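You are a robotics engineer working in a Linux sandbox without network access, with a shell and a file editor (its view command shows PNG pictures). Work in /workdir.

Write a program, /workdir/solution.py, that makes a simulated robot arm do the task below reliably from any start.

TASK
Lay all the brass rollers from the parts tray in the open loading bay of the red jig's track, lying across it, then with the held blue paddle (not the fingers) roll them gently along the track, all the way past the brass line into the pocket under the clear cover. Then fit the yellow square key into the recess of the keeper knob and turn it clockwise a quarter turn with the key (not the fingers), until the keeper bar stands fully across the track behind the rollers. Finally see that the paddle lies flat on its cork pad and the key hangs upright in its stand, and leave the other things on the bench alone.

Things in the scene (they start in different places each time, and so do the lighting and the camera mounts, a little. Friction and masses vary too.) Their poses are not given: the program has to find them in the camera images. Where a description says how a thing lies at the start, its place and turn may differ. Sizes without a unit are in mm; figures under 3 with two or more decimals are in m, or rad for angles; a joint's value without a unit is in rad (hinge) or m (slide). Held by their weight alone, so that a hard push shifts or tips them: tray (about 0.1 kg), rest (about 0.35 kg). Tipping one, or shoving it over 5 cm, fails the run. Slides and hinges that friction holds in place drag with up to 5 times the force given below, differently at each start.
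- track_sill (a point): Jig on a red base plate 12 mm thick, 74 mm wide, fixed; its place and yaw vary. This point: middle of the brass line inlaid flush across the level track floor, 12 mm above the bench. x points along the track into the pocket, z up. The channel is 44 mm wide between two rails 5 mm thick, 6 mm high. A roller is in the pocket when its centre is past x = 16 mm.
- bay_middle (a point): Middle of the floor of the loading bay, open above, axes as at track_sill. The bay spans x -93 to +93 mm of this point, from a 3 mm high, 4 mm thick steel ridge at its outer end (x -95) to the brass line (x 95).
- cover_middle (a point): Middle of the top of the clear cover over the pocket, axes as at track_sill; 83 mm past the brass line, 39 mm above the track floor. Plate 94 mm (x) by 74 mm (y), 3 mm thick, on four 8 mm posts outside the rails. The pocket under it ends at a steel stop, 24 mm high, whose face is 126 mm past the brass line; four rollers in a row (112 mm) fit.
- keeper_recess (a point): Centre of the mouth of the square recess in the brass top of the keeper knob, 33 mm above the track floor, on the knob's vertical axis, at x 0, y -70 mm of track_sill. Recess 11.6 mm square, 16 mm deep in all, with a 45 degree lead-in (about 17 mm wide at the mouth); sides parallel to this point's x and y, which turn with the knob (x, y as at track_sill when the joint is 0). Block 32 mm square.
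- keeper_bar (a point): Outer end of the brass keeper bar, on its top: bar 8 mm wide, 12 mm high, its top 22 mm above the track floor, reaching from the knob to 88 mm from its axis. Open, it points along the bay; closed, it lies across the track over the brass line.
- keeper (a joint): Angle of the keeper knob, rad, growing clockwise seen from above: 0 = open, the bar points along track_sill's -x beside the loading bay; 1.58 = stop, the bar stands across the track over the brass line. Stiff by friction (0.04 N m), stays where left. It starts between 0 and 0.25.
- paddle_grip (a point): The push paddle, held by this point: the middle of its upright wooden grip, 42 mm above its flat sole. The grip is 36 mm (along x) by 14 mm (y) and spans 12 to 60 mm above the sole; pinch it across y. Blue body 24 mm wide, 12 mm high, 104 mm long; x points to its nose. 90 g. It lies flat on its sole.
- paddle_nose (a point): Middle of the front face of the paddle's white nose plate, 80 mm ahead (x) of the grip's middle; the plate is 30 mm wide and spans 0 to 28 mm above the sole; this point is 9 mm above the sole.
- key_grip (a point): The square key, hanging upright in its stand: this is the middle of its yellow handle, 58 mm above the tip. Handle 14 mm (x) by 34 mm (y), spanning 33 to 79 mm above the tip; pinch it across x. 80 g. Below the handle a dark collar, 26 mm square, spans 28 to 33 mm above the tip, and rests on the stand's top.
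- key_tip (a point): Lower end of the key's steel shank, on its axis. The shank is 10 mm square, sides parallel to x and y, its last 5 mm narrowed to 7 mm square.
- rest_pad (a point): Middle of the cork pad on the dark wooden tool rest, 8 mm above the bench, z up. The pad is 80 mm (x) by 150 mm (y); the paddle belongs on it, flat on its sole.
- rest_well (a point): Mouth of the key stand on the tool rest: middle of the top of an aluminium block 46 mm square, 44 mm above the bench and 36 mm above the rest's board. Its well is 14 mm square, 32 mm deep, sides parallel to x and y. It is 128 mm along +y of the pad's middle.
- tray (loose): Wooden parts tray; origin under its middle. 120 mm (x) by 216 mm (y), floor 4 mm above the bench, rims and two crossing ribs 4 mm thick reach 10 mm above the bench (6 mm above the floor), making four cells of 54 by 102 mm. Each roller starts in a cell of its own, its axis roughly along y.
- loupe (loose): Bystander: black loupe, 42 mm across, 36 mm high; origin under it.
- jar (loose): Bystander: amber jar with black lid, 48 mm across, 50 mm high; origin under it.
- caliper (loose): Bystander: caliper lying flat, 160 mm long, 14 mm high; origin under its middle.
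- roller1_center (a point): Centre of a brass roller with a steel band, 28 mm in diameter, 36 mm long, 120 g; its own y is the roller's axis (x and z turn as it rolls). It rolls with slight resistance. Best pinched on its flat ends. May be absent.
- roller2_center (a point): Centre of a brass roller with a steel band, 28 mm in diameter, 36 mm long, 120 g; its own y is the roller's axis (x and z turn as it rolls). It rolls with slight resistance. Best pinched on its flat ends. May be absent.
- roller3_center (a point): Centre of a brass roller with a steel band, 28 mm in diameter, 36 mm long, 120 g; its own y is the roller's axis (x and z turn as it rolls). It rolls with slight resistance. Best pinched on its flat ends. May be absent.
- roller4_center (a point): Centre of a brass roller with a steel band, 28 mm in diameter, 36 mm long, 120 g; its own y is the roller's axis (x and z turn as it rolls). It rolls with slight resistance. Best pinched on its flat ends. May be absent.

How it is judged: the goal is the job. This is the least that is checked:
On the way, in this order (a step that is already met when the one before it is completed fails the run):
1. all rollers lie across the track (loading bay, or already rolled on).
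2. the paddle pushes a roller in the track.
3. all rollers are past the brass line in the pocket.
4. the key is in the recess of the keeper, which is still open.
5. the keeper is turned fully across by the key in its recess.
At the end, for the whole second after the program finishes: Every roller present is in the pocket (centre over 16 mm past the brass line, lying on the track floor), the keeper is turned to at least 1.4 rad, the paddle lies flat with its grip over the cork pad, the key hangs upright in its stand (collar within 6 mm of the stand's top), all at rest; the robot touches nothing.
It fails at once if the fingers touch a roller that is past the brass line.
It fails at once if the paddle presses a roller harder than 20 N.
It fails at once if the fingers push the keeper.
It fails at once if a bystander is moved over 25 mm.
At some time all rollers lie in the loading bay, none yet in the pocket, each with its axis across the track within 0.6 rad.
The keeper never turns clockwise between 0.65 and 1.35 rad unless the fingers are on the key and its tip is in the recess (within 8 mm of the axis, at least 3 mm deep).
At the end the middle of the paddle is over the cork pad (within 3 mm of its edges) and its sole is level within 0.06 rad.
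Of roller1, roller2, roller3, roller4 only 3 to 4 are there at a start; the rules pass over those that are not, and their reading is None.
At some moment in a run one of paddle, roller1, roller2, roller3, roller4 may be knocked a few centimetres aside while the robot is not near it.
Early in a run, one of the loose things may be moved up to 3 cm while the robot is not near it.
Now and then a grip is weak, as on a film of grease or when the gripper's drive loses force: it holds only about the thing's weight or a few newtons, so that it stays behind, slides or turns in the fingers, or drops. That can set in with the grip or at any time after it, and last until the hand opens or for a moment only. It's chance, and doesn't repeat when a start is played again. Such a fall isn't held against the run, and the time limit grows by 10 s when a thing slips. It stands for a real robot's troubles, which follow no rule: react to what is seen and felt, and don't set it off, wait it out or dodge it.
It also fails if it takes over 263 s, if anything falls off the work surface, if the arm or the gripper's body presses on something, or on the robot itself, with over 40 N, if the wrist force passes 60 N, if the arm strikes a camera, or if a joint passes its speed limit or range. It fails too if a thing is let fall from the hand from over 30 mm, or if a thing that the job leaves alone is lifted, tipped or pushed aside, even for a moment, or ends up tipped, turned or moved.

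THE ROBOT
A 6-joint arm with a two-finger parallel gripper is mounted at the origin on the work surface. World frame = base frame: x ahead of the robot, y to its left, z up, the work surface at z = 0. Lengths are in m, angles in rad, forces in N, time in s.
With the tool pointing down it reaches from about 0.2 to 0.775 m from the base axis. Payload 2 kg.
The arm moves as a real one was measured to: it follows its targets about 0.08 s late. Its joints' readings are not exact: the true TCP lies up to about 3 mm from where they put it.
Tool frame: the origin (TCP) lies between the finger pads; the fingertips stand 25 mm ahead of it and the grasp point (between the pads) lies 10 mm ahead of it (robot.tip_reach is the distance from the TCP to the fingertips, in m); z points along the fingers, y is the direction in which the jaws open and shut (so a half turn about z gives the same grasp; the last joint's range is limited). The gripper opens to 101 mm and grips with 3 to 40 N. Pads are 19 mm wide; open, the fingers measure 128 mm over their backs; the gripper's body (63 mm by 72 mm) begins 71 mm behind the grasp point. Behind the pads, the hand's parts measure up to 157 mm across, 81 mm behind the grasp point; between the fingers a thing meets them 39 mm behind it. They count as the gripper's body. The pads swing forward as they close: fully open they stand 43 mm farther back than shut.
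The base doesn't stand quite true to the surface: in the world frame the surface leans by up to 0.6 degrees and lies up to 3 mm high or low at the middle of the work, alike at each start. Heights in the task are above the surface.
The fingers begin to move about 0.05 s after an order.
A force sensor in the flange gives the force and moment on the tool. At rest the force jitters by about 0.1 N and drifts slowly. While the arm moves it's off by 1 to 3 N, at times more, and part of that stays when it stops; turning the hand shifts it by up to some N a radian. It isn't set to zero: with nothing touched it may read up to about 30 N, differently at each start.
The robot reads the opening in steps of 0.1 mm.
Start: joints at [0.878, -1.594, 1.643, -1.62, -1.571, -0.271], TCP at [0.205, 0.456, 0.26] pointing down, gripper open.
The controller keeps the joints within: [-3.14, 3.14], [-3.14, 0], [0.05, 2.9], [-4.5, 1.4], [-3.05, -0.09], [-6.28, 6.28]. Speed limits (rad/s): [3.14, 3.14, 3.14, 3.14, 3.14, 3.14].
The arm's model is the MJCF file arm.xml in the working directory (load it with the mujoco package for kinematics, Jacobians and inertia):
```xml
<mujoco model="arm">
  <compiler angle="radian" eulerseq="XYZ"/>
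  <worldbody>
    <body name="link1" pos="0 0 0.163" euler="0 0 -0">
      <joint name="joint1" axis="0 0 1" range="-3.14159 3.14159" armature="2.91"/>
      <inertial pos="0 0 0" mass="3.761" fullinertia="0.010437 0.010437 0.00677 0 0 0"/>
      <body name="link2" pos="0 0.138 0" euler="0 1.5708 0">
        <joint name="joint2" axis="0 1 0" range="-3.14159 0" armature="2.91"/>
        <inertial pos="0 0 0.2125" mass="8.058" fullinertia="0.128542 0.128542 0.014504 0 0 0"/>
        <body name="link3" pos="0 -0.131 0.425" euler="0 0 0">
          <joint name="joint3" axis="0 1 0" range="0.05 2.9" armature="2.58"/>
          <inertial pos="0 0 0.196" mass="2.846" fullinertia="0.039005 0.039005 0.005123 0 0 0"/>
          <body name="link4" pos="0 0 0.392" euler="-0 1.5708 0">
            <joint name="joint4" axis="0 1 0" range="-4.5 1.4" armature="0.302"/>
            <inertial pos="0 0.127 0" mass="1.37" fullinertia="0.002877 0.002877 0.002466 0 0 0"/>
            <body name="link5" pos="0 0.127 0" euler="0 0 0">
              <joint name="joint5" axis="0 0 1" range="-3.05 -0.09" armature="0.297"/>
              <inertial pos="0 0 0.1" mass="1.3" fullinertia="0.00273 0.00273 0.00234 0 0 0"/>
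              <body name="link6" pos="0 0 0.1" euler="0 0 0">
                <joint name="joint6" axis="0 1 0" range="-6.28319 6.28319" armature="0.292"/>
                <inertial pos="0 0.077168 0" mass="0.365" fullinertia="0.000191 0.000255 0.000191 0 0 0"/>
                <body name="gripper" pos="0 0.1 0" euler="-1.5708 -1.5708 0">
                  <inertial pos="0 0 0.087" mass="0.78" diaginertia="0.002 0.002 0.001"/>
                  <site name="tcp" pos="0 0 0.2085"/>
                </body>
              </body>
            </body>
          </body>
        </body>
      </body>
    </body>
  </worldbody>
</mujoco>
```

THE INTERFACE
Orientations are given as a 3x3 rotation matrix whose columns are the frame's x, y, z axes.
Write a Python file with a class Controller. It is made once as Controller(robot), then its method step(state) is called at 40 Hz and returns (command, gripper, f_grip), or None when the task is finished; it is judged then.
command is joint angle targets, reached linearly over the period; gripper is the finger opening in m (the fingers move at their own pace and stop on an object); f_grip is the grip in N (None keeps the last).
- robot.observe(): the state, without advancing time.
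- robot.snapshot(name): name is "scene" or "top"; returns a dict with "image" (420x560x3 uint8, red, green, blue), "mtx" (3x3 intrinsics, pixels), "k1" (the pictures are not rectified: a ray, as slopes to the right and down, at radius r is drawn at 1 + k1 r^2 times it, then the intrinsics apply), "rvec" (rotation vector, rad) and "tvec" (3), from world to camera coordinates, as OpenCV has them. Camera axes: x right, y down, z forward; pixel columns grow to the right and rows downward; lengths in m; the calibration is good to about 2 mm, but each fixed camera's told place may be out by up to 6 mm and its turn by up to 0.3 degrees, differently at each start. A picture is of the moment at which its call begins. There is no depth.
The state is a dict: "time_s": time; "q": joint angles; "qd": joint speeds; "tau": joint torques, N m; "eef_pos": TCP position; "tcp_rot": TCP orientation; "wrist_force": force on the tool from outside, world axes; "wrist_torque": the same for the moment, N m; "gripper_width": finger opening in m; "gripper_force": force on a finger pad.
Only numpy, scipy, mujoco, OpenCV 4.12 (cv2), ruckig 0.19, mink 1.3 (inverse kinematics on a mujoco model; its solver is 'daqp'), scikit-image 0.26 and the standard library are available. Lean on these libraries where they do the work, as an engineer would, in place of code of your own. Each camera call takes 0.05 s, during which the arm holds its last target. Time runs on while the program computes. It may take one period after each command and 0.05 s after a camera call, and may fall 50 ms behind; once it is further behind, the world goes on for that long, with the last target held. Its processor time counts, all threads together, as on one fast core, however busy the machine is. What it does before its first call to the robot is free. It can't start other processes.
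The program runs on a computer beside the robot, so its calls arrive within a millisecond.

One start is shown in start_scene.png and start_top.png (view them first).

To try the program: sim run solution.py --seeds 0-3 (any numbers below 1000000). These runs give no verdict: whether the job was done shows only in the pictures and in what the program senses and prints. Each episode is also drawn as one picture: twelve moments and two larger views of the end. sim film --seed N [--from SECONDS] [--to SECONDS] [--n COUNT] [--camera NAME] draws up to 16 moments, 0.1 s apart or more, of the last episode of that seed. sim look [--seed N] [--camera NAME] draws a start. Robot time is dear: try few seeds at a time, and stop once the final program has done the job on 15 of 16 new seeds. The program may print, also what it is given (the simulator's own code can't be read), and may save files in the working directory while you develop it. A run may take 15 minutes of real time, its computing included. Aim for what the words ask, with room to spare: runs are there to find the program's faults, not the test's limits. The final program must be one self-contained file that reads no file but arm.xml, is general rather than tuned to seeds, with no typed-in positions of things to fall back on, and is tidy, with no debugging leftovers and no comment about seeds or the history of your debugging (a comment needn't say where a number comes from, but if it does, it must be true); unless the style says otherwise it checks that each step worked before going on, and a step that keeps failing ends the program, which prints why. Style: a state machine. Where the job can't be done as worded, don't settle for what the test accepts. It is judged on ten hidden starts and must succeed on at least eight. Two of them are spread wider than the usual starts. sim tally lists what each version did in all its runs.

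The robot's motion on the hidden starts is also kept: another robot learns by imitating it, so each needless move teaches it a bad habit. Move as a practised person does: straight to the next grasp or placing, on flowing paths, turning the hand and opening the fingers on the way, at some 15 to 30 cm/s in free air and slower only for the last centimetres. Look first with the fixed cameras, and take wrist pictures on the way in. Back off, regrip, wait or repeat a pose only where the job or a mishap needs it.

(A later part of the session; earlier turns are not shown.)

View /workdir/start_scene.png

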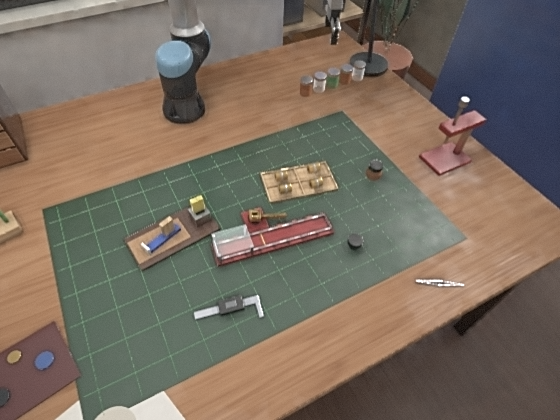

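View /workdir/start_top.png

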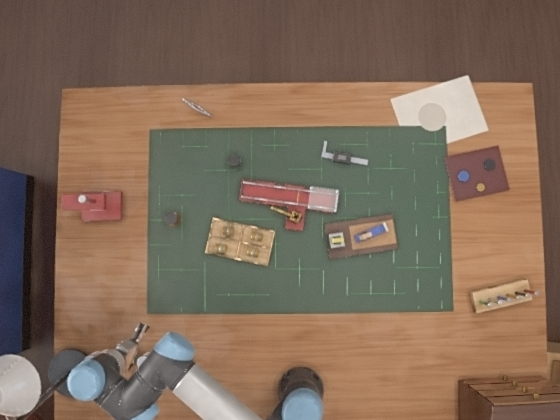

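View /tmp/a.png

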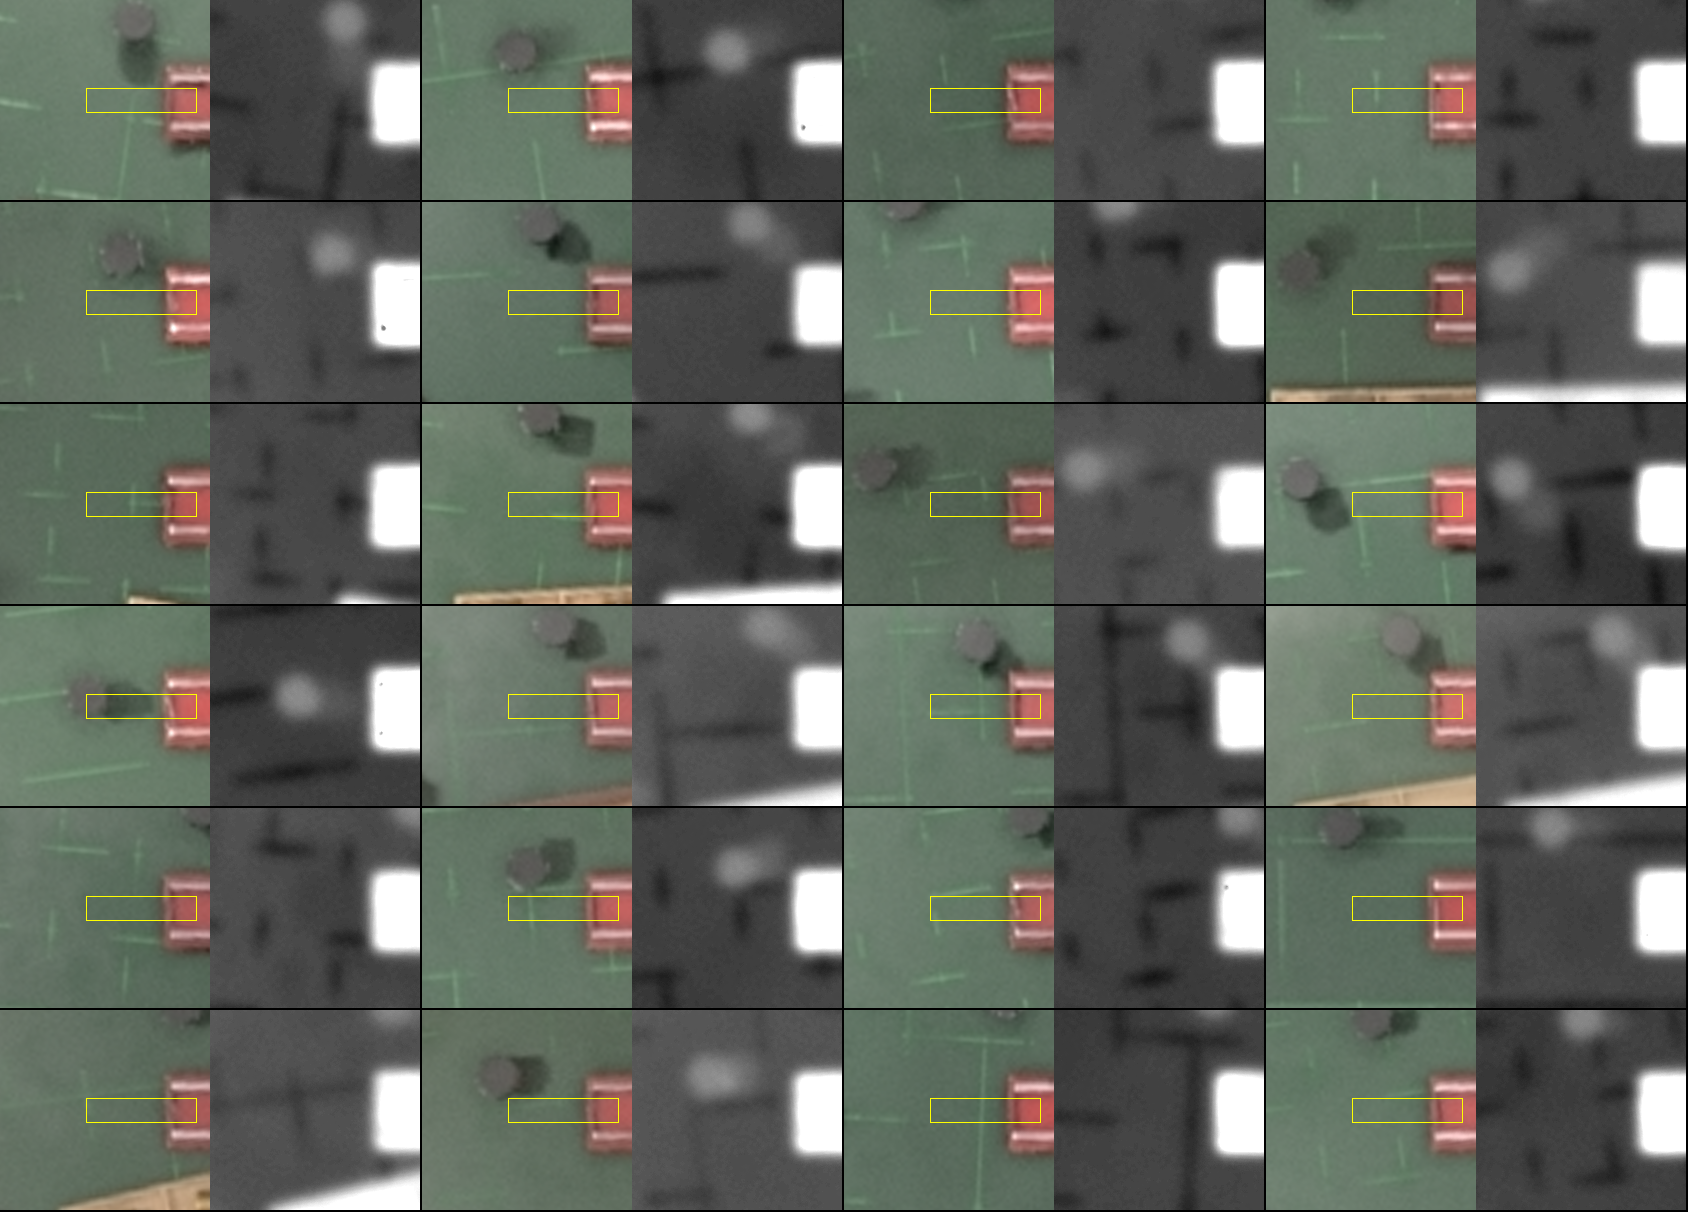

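```bash
cd /workdir; sed -i 's/^def grid(ims/def sheet(ims/; /from vis import draw/d' dev/util.py; cat >> dev/util.py <<'E'
exec(''.join(open(f).read() for f in sorted(glob.glob('/workdir/src/*.py'))))
E
cat > src/3_ctrl.py <<'E'
# ---------------------------------------------------------------- paths

CRUISE, BRISK, ACCELERATION = 0.29, 0.16, 0.9
METRIC = np.array([1, 1, 1, 0.13, 0.3])  # metres that one unit of x, y, z, yaw and pitch counts for


def timed_path(points, speeds, rounding=0.09):
    """Hand values for each period along straight legs with rounded corners, from rest to rest,
    and the leg that each lies on. speeds holds each leg's limit."""
    points = np.array(points) * METRIC
    lengths = np.linalg.norm(np.diff(points, axis=0), axis=1)
    legs = np.flatnonzero(lengths > 1e-5)
    if not len(legs):
        return [(points[-1] / METRIC, len(speeds) - 1)]
    directions = (points[legs + 1] - points[legs]) / lengths[legs, None]
    corner = np.r_[False, (directions[1:] * directions[:-1]).sum(1) < 0.9999, False]
    cut = np.minimum(rounding, lengths[legs] / np.where(corner[1:] & corner[:-1], 2, 1))
    curve, leg_of = [points[0]], [legs[0]]
    for k, leg in enumerate(legs):
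        end = points[leg + 1] - directions[k] * cut[k] * corner[k + 1]
        steps = int(np.linalg.norm(end - curve[-1]) / (0.5 * MM) + 0.99)
        curve += list(np.linspace(curve[-1], end, max(steps, 2) + 1)[1:]) if steps else []
        leg_of += [leg] * (len(curve) - len(leg_of))
        if corner[k + 1]:
            u = np.linspace(0, 1, 3 + int((cut[k] + cut[k + 1]) / MM))[1:, None]
            onward = points[leg + 1] + directions[k + 1] * cut[k + 1]
            curve += list((1 - u) ** 2 * end + 2 * u * (1 - u) * points[leg + 1] + u ** 2 * onward)
            leg_of += [leg if v < 0.5 else legs[k + 1] for v in u[:, 0]]
    curve, leg_of = np.array(curve), np.array(leg_of)
    ds = np.linalg.norm(np.diff(curve, axis=0), axis=1)
    bend = np.linalg.norm(np.diff(np.diff(curve, axis=0) / ds[:, None], axis=0), axis=1) / ds[1:]
    limit = np.r_[0, np.minimum(np.array(speeds)[leg_of[1:-1]] ** 2, 1.3 * ACCELERATION / (bend + 1e-6)), 0]
    ramp = 2 * ACCELERATION * np.r_[0, np.cumsum(ds)]
    v = np.sqrt(np.maximum(0, np.minimum(np.minimum.accumulate(limit - ramp) + ramp,
                                         np.minimum.accumulate((limit + ramp)[::-1])[::-1] - ramp)))
    t = np.r_[0, np.cumsum(2 * ds / (v[1:] + v[:-1]))]
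    ticks = np.arange(-1, t[-1] / DT + 3) * DT
    index = np.mean([np.interp(ticks + k * DT, t, np.arange(len(t))) for k in (-2, -1, 0, 1, 2)], axis=0)
    samples = np.array([np.interp(index, np.arange(len(t)), column) for column in curve.T]).T / METRIC
    return list(zip(samples, leg_of[index.round().astype(int)]))


def raised(h, dz):
    return h + (0, 0, dz, 0, 0)


def deadband(value, width):
    return value - np.clip(value, -width, width)


# ---------------------------------------------------------------- the job

class Mishap(Exception):
    """A step went wrong in a way that can be put right."""


@dataclass(frozen=True)
class Kind:
    """How a kind of thing is pinched."""
    name: str
    shape: Shape
    axis: int       # the thing's axis that the jaws close along
    width: float
    opening: float
    depth: float    # how far the fingertips reach past its origin
    above: float    # how far it stands above the fingertips then
    force: float


ROLLERS = Kind("roller", ROLLER, 1, 0.036, 0.054, 0.005, 0.020, 20)
THE_PADDLE = Kind("paddle", PADDLE, 1, 0.014, 0.040, 0.015, 0.034, 35)
THE_KEY = Kind("key", KEY, 0, 0.014, 0.040, 0.015, 0.037, 40)


class Controller:
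    """The state machine. A state is a generator that yields once for each period and returns the next state."""

    def __init__(self, robot):
        self.robot, self.arm = robot, Arm()
        self.scene = Scene(self.arm)
        self.script = self.run()
        self.q = self.target = self.usual_force = None
        self.opening, self.grip_force = 0.1, 20
        self.held = self.grasp = self.held_width = None

    def step(self, state):
        self.state = state
        self.force, self.width = np.asarray(state["wrist_force"]), state["gripper_width"]
        if self.q is None:
            self.q, self.usual_force = np.array(state["q"]), self.force
            self.target = hand_values(self.arm.hand(self.q), 0)
        self.usual_force = self.usual_force + 0.1 * (self.force - self.usual_force)
        try:
            next(self.script)
            self.q = self.joints_for(self.target)
        except StopIteration:
            return None
        except Failure as failure:
            self.say(f"stopped: {failure}")
            return None
        return self.q, self.opening, self.grip_force

    def run(self):
        state = self.first_look
        while state:
            self.current = state.__name__
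            state = yield from state()
        self.say("done")

    def say(self, text):
        print(f"[{self.state['time_s']:6.1f} s] {text}")

    def joints_for(self, h):
        q = self.arm.solve(self.q, hand_pose(h))
        if q is None:
            raise Failure("the hand can't reach where it has to go")
        return q

    # -- sensing

    def look(self):
        shots = {name: self.robot.snapshot(name) for name in ("top", "scene")}
        state = self.robot.observe()
        self.scene.update(shots, state["q"], state["gripper_width"])

    def actual(self):
        return hand_values(self.arm.hand(self.state["q"]), self.target[3])

    def check_held(self):
        if self.held and self.width < self.held_width - 0.004:
            name, self.held = self.held.name, None
            raise Mishap(f"the {name} slipped out of the fingers")

    def mean_wrench(self):
        """Holds still for a moment and returns the force and the moment about the vertical."""
        readings = []
        for _ in range(3):
            yield
            readings.append(np.r_[self.force, self.state["wrist_torque"][2]])
        return np.mean(readings, axis=0)

    # -- moving

    def wait(self, seconds):
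        for _ in range(round(seconds / DT)):
            yield

    def move(self, points, speeds, opening=None, open_from=0, touch=8.0):
        """Follows a path. Returns False if it was cut short because the hand met something."""
        start_force = self.force
        for h, leg in timed_path([self.target, *points], speeds):
            self.check_held()
            limit = touch if speeds[leg] < BRISK else 14.0
            if np.linalg.norm(self.force - self.usual_force) > limit or np.linalg.norm(self.force - start_force) > 25:
                self.target = self.actual()
                yield from self.wait(0.1)
                return False
            if opening is not None and leg >= open_from:
                self.opening = opening
            self.target = h
            yield
        yield from self.wait(0.05)
        return True

    def hang(self, h):
        """The fingertips and the corners of the held thing, from the TCP, with the hand turned as in h."""
        points = [(x, y, -tip_reach(0)) for x in (-0.01, 0.01) for y in (-0.035, 0.035)]
        if self.held:
            points = np.vstack([points, apply(self.grasp, self.held.shape.corners)])
        return apply(hand_pose(np.r_[0, 0, 0, h[3:]]), points)

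    def travel(self, goal, out, into, slow=0.0, speed=0.04, opening=None, first=(), touch=8.0):
        """Goes straight up by out, over everything in between, and straight down by into onto the goal,
        the last stretch slowly. Returns False if the hand met something in that last stretch."""
        start = first[-1] if first else self.target
        self.joints_for(goal)
        line = np.linspace(start, goal, 12)
        swept = np.vstack([self.hang(h) + np.r_[h[:2], 0] for h in line])
        level = self.scene.height_near(swept, self.held and self.held.name) + 0.018 - swept[:, 2].min()
        level = max(level, goal[2] + into + 0.012)
        if start[2] > level + 0.03:
            route = [raised(goal, level + 0.03 - goal[2])]
        else:
            level = max(level, start[2] + out + 0.012)
            route = [raised(start, out), raised(start, level - start[2]), raised(goal, level - goal[2])]
        points = [*first, *route, raised(goal, into), raised(goal, slow), goal]
        speeds = [0.06] * len(first) + [BRISK, CRUISE, CRUISE][-len(route):] + [CRUISE, BRISK, speed]
        if (yield from self.move(points, speeds, opening, len(first) + (len(route) > 1), touch)):
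            return True
        if np.linalg.norm((self.target - goal)[:2]) > 0.003:
            raise Mishap("the hand met something on its way")
        return False

    # -- holding

    def grasp_for(self, kind, T):
        """Hand values for pinching the thing at T from above, with the least turn of the hand."""
        yaw = self.target[3] + wrap(heading(T, kind.axis) - np.pi / 2 - self.target[3], np.pi)
        yaw -= np.pi * np.sign(yaw) * (abs(yaw) > 3.8)
        return np.r_[T[:2, 3], T[2, 3] + tip_reach(kind.width) - kind.depth, yaw, 0]

    def carrying(self, T, symmetry=2 * np.pi):
        """Hand values that bring the held thing to T, or to T turned by a multiple of symmetry."""
        h = hand_values(T @ inverse(self.grasp), self.target[3])
        turn = wrap(h[3] - self.target[3], symmetry) - (h[3] - self.target[3])
        return hand_values(nudged(T, 0, 0, turn) @ inverse(self.grasp), self.target[3])

    def reach_for(self, kind, T, out):
        goal = self.grasp_for(kind, T)
        if not (yield from self.travel(goal, out, kind.above + 0.002, 0.018, 0.05, kind.opening)):
            raise Mishap(f"the fingers met something beside the {kind.name}")

    def close_on(self, kind, T):
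        """Closes the fingers on the thing at T, looking at the bench meanwhile."""
        self.opening, self.grip_force = 0.0, kind.force
        yield from self.wait(0.2)
        self.look()
        self.scene.sight_cap()
        self.scene.calibrate()
        for _ in range(40):
            before = self.width
            yield
            if abs(self.width - before) < 0.0002:
                break
        if abs(self.width - kind.width) > 0.003:
            raise Mishap(f"the fingers closed to {self.width / MM:.0f} mm, not on the {kind.name}")
        self.held, self.held_width = kind, self.width
        self.grasp = inverse(hand_pose(self.target)) @ T

    def let_go(self, gap):
        """Opens the fingers by gap, looking at the bench meanwhile."""
        self.opening, self.held = self.held_width + gap, None
        yield from self.wait(0.15)
        self.look()
        self.scene.sight_cap()
        self.scene.calibrate()
        yield

    # -- states

    def first_look(self):
        self.look()
        self.scene.discover()
        yield
        self.out = 0.022
        self.laid = 0
        return self.pick_roller

    def pick_roller(self):
        S = self.scene
        T = min(S.rollers, key=lambda T: apart(T, S.jig @ pose(-0.09)))
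        if not self.laid:
            yield from self.travel(raised(self.grasp_for(ROLLERS, T), 0.04), 0, 0, opening=ROLLERS.opening)
            self.look()
            S.sight_cap()
            S.calibrate()
            goal = self.grasp_for(ROLLERS, T)
            yield from self.move([raised(goal, 0.03), raised(goal, 0.018), goal], [BRISK, BRISK, 0.05])
        else:
            yield from self.reach_for(ROLLERS, T, 0.022)
        yield from self.close_on(ROLLERS, T.copy())
        S.rollers = [R for R in S.rollers if R is not T]
        return self.lay_roller

    def lay_roller(self):
        S = self.scene
        T = S.jig @ pose(-0.045 - 0.033 * self.laid, 0, RADIUS + 0.0004)
        ok = yield from self.travel(self.carrying(T, np.pi), 0.012, 0.03, 0.009, 0.03)
        self.say(f"laid {ok}")
        self.laid += 1
        yield from self.let_go(0.010)
        if S.rollers:
            S.rollers = [T for T in S.spot_rollers() if S.over_tray(T[:3, 3])] or S.rollers
        return self.pick_roller if S.rollers else self.pick_paddle

    def pick_paddle(self):
        S = self.scene
        S.paddle, _ = fit_flat(S.both, PADDLE, S.paddle, FROM_NEAR)
        T = S.paddle.copy()
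        yield from self.reach_for(THE_PADDLE, T, 0.022)
        yield from self.close_on(THE_PADDLE, T)
        return self.push

    def push(self):
        S = self.scene
        at = lambda x: self.carrying(S.jig @ pose(x - 0.08, 0, 0.0475))
        start = -0.045 - 0.033 * (self.laid - 1) - 0.024
        yield from self.travel(raised(at(start), 0.035), 0.012, 0)
        self.look()
        yield from self.move([raised(at(start), 0.01), at(start)], [BRISK, 0.05])
        end = min(0.126 - 0.028 * self.laid - 0.002, 0.033)
        ok = yield from self.move([at(end - 0.012), at(end)], [0.07, 0.02], touch=5)
        self.say(f"pushed {ok}")
        self.look()
        T = S.rest @ pose(0, 0, 0.0424, -np.pi / 2) @ pose(-0.025)
        ok = yield from self.travel(self.carrying(T), 0.02, 0.012, 0.006, 0.03, first=[at(end - 0.012)])
        S.paddle = T
        yield from self.let_go(0.02)
        return self.pick_key

    def pick_key(self):
        S = self.scene
        S.rest = S.fit_fixture("rest", S.both, FROM_CLOSE)
        S.key = S.rest @ WELL
        T = S.key.copy()
        yield from self.reach_for(THE_KEY, T, 0.036)
        yield from self.close_on(THE_KEY, T)
        self.home = self.target.copy()
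        return self.insert_key

    def press_in(self, depth):
        """Lowers the hand by depth, giving way to side forces. Returns how far it is short."""
        zero = yield from self.mean_wrench()
        floor = self.target[2] - depth
        for _ in range(round((depth / 0.018 + 1.5) / DT)):
            self.check_held()
            force = self.force - zero[:3]
            side = np.clip(deadband(force[:2], 2.0) * 0.0006, -0.006, 0.006)
            down = 0.018 * np.clip(1 - deadband(force[2], 3) / 8, -0.6, 1)
            self.target = self.target + np.r_[side, -down, 0, 0] * DT
            if self.target[2] <= floor:
                return 0.0
            yield
        return self.target[2] - floor

    def insert_key(self):
        S = self.scene
        goal = self.carrying(S.knob() @ pose(z=0.033 + 0.058), np.pi / 2)
        yield from self.travel(raised(goal, 0.014), 0.032, 0.0)
        self.look()
        S.sight_cap()
        S.calibrate()
        goal = self.carrying(S.knob() @ pose(z=0.033 + 0.058), np.pi / 2)
        yield from self.move([raised(goal, 0.002)], [0.05])
        short = yield from self.press_in(0.0165)
        self.say(f"in {short} {(self.target - goal) * 1e3}")
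        zero = yield from self.mean_wrench()
        total, angle = KEEPER_STOP - S.keeper + 0.2, 0.0
        rate = 0
        while angle < total:
            self.check_held()
            torque = self.state["wrist_torque"][2] - zero[3]
            if torque > 0.4:
                break
            rate = min(rate + 4 * DT, 1.1, 0.25 + 2.5 * max(total - 0.2 - angle, 0))
            side = np.clip(deadband(self.force[:2] - zero[:2], 3.0) * 0.0006, -0.006, 0.006)
            self.target = self.target + np.r_[side, 0, -rate, 0] * DT
            angle += rate * DT
            yield
        self.say(f"turned {angle + S.keeper:.2f} {torque:.2f} {(self.target - goal) * 1e3}")
        yield from self.move([self.target + (0, 0, 0, 0.12, 0)], [0.08])
        self.look()
        S.measure_keeper([S.views["scene"]], KEEPER_STOP)
        self.say(f"keeper {S.keeper}")
        yield from self.travel(raised(self.home, 0.032), 0.018, 0.0)
        yield from self.move([raised(self.home, 0.02)], [0.04])
        short = yield from self.press_in(0.0195)
        self.say(f"back {short} {(self.target - self.home) * 1e3}")
        yield from self.let_go(0.026)
        yield from self.move([raised(self.target, 0.07)], [BRISK])
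        self.look()
E
cat >> src/2_scene.py <<'E'
    def height_near(self, points, held):
        """The height of the tallest thing near any of these points."""
        height = 0.051
        for name, T, top in (("key", self.key, 0.021), ("paddle", self.paddle, 0.018)):
            if name != held and np.linalg.norm(points[:, :2] - T[:2, 3], axis=1).min() < 0.05:
                height = max(height, T[2, 3] + top)
        return height


E
cat > dev/logger.py <<'E'


import pickle as _pk, time as _tm
_Base = Controller
class Controller(_Base):
    def __init__(s, robot):
        super().__init__(robot); s._log=[]; s._looks=[]; s._id=_tm.time_ns(); s.current=''; s._said=[]
        np.set_printoptions(precision=2,suppress=True,linewidth=170)
    def say(s,t):
        s._said.append((s.state['time_s'],t)); super().say(t)
    def look(s,*a,**k):
        super().look(*a,**k); S=s.scene
        s._looks.append(dict(t=s.state['time_s'],cur=s.current,q=S.q,w=S.width,held=s.held and s.held.name,grasp=s.grasp,
            rgb={n:v.rgb for n,v in S.views.items()},cal=S.calibration.copy(),
            bel=_pk.loads(_pk.dumps({k:getattr(S,k) for k in 'jig rest tray paddle key keeper rollers count'.split()}))))
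    def _dump(s):
        S=s.scene
        _pk.dump(dict(log=s._log,looks=s._looks,said=s._said,cams={n:c.__dict__ for n,c in S.cameras.items()},caps=S.cap_sightings,fix=S.fixture_sightings,first=S.first_poses,cal=S.calibration,
            bel={k:getattr(S,k) for k in 'jig rest tray paddle key keeper rollers count'.split()}),open('data/run_%d.pkl'%s._id,'wb'))
    def step(s,st):
        if not s._log: print('id',s._id)
        try: r=super().step(st)
        except Exception:
            s._dump(); raise
        s._log.append((st,s.target.copy(),s.opening,s.current))
        if r is None: s._dump()
        return r
E
cat > dev/build.sh <<'E'
cd /workdir; cat src/*.py > solution.py; cat solution.py dev/logger.py $1 > dev/run.py
E
sh dev/build.sh; time sim run dev/run.py --seeds 2-3
```

```text
seed 2: ran (47.78 s, 1.6 s of it while the program computed)
  peaks (forces smoothed over 0.04 s; joint_speed as a share of its limit): {'wrist_N': 17.32, 'joint_speed': 0.62}
  printed:
    id 1799222696972177975
    [   7.8 s] laid True
    [  13.3 s] laid True
    [  19.1 s] laid True
    [  27.2 s] pushed True
    [  36.8 s] in 0.0008652441766329455 [ -2.4    0.   -13.63   0.     0.  ]
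    [  39.4 s] turned 1.78 0.12 [   -4.11     1.95   -13.63 -1666.79     0.  ]
    [  39.9 s] keeper 1.4927659919141094
    [  45.3 s] back 0.0006065779493328038 [-0.47 -0.1   1.11  0.    0.  ]
    [  46.3 s] done
seed 3: ran (39.31 s, 1.51 s of it while the program computed)
  peaks (forces smoothed over 0.04 s; joint_speed as a share of its limit): {'wrist_N': 23.7, 'joint_speed': 0.59}
  printed:
    id 1799222696973959336
    [   7.7 s] laid True
    [  13.0 s] laid True
    [  20.6 s] pushed True
    [  29.9 s] in 0.006669237035241429 [-1.   -0.76 -7.83  0.    0.  ]
    [  32.6 s] turned 1.78 -0.03 [   -6.27     2.14    -7.83 -1720.29     0.  ]
    [  33.0 s] keeper 1.517424274973871
    [  36.8 s] back 0.0 [0.  0.  0.2 0.  0. ]
    [  37.9 s] done
seed 2 drawn, picture: /workdir/pics/film_28_2.png
seed 3 drawn, picture: /workdir/pics/film_28_3.png
2 run

real	0m55.927s
user	0m0.031s
sys	0m0.003s
```

View /workdir/pics/film_28_2.png

```bash
cd /workdir; export OMP_NUM_THREADS=1 OPENBLAS_NUM_THREADS=1; cat >> dev/util.py <<'E'
ARM=Arm()
def runs(): return sorted(glob.glob('/workdir/data/run_*'))
def load(f): return pickle.load(open(f,'rb'))
def cam_of(R,n,cal=None):
    c=Camera.__new__(Camera);c.__dict__.update(R['cams'][n])
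    if cal is not None:c.correct(cal[:6] if n=='top' else cal[6:12])
    return c
def views_of(R,L,final=True): return {n:View(cam_of(R,n,None if final else L['cal']),L['rgb'][n],ARM,L['q'],L['w']) for n in L['rgb']}
def trace(R,t0,t1,k=2):
    f0=None
    for st,h,o,cur in R['log'][::k]:
        if t0<=st['time_s']<=t1:
            w=np.r_[st['wrist_force'],st['wrist_torque']];f0=w if f0 is None else f0
            a=hand_values(ARM.hand(st['q']),h[3])
            print('%.2f'%st['time_s'],cur,h[:3]*1e3,h[3:],(a-h)[:3]*1e3,w-f0,'%.1f %.1f'%(st['gripper_width']*1e3,st['gripper_force']))
E
cat > dev/looks.py <<'E'
from util import *
R=load(runs()[int(sys.argv[1])]);ims=[]
for L in R['looks']:
    for n,v in views_of(R,L).items():
        im=v.rgb.copy();e=cv2.morphologyEx(v.free,cv2.MORPH_GRADIENT,np.ones((2,2)))>0;im[e]=(255,0,255)
        im=im[140:300,170:410] if n=='top' else im[140:300,110:350]
        im=cv2.resize(im,None,fx=1.7,fy=1.7,interpolation=cv2.INTER_CUBIC);cv2.putText(im,'%.1f %s'%(L['t'],L['cur']),(3,14),0,.5,(255,255,0));ims.append(im)
sheet(ims,6,'/tmp/a.png')
E
python dev/looks.py 0; cd dev; python -c "
from util import *
R=load(runs()[0]);trace(R,34,40,3);print();R=load(runs()[1]);trace(R,26.8,33,3);trace(R,3.5,5,2)"
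```

View /tmp/a.png

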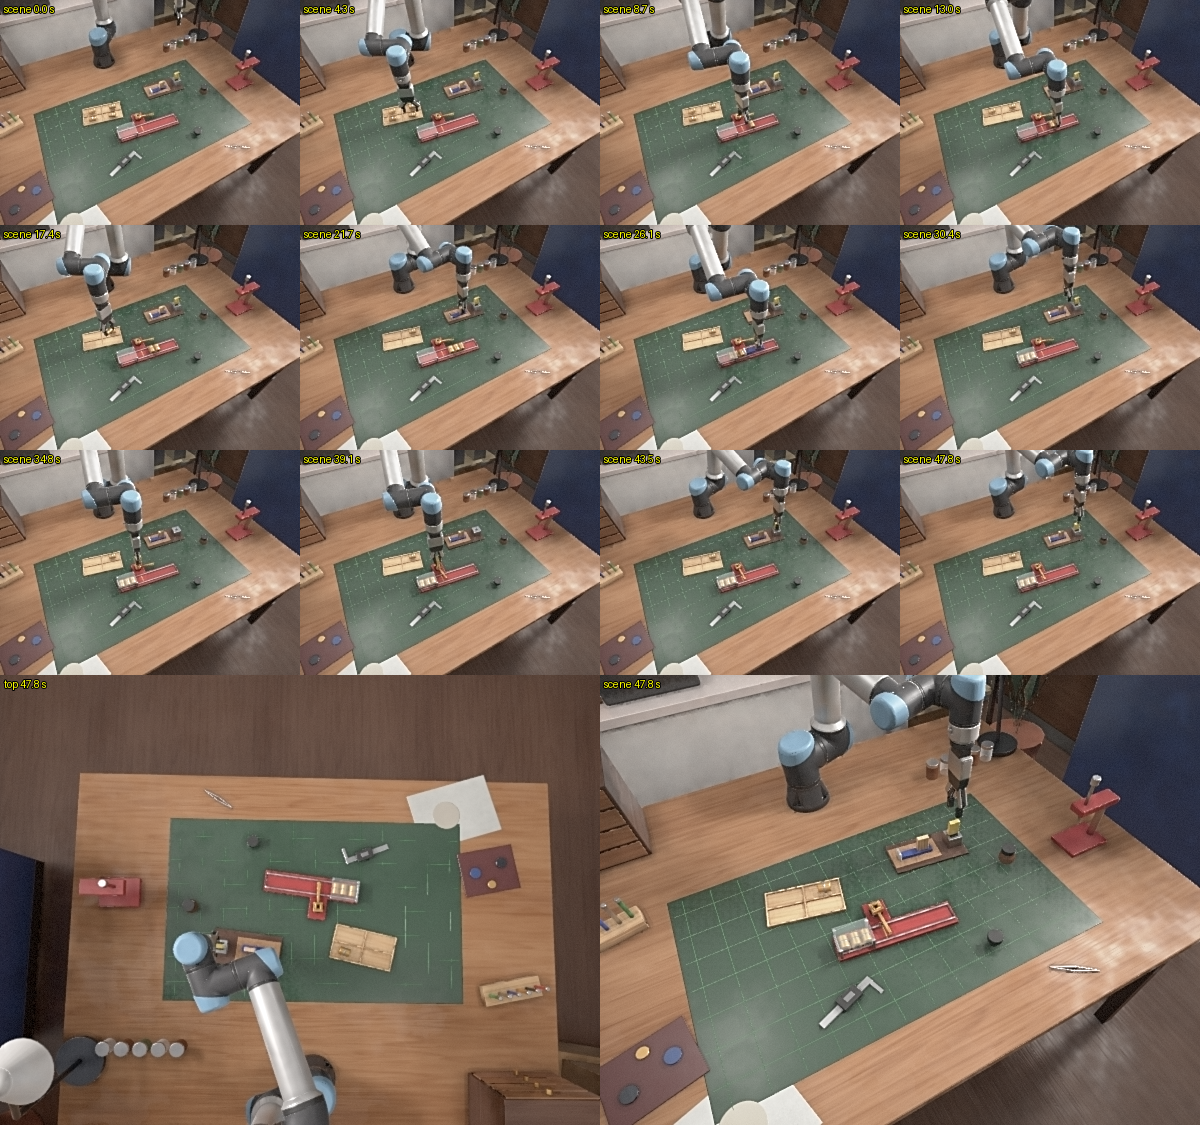

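```text
Traceback (most recent call last):
  File "<string>", line 2, in <module>
    from util import *
  File "/workdir/dev/util.py", line 21, in <module>
    ARM=Arm()
  File "<string>", line 202, in __init__
ValueError: ParseXML: Error opening file 'arm.xml'
```

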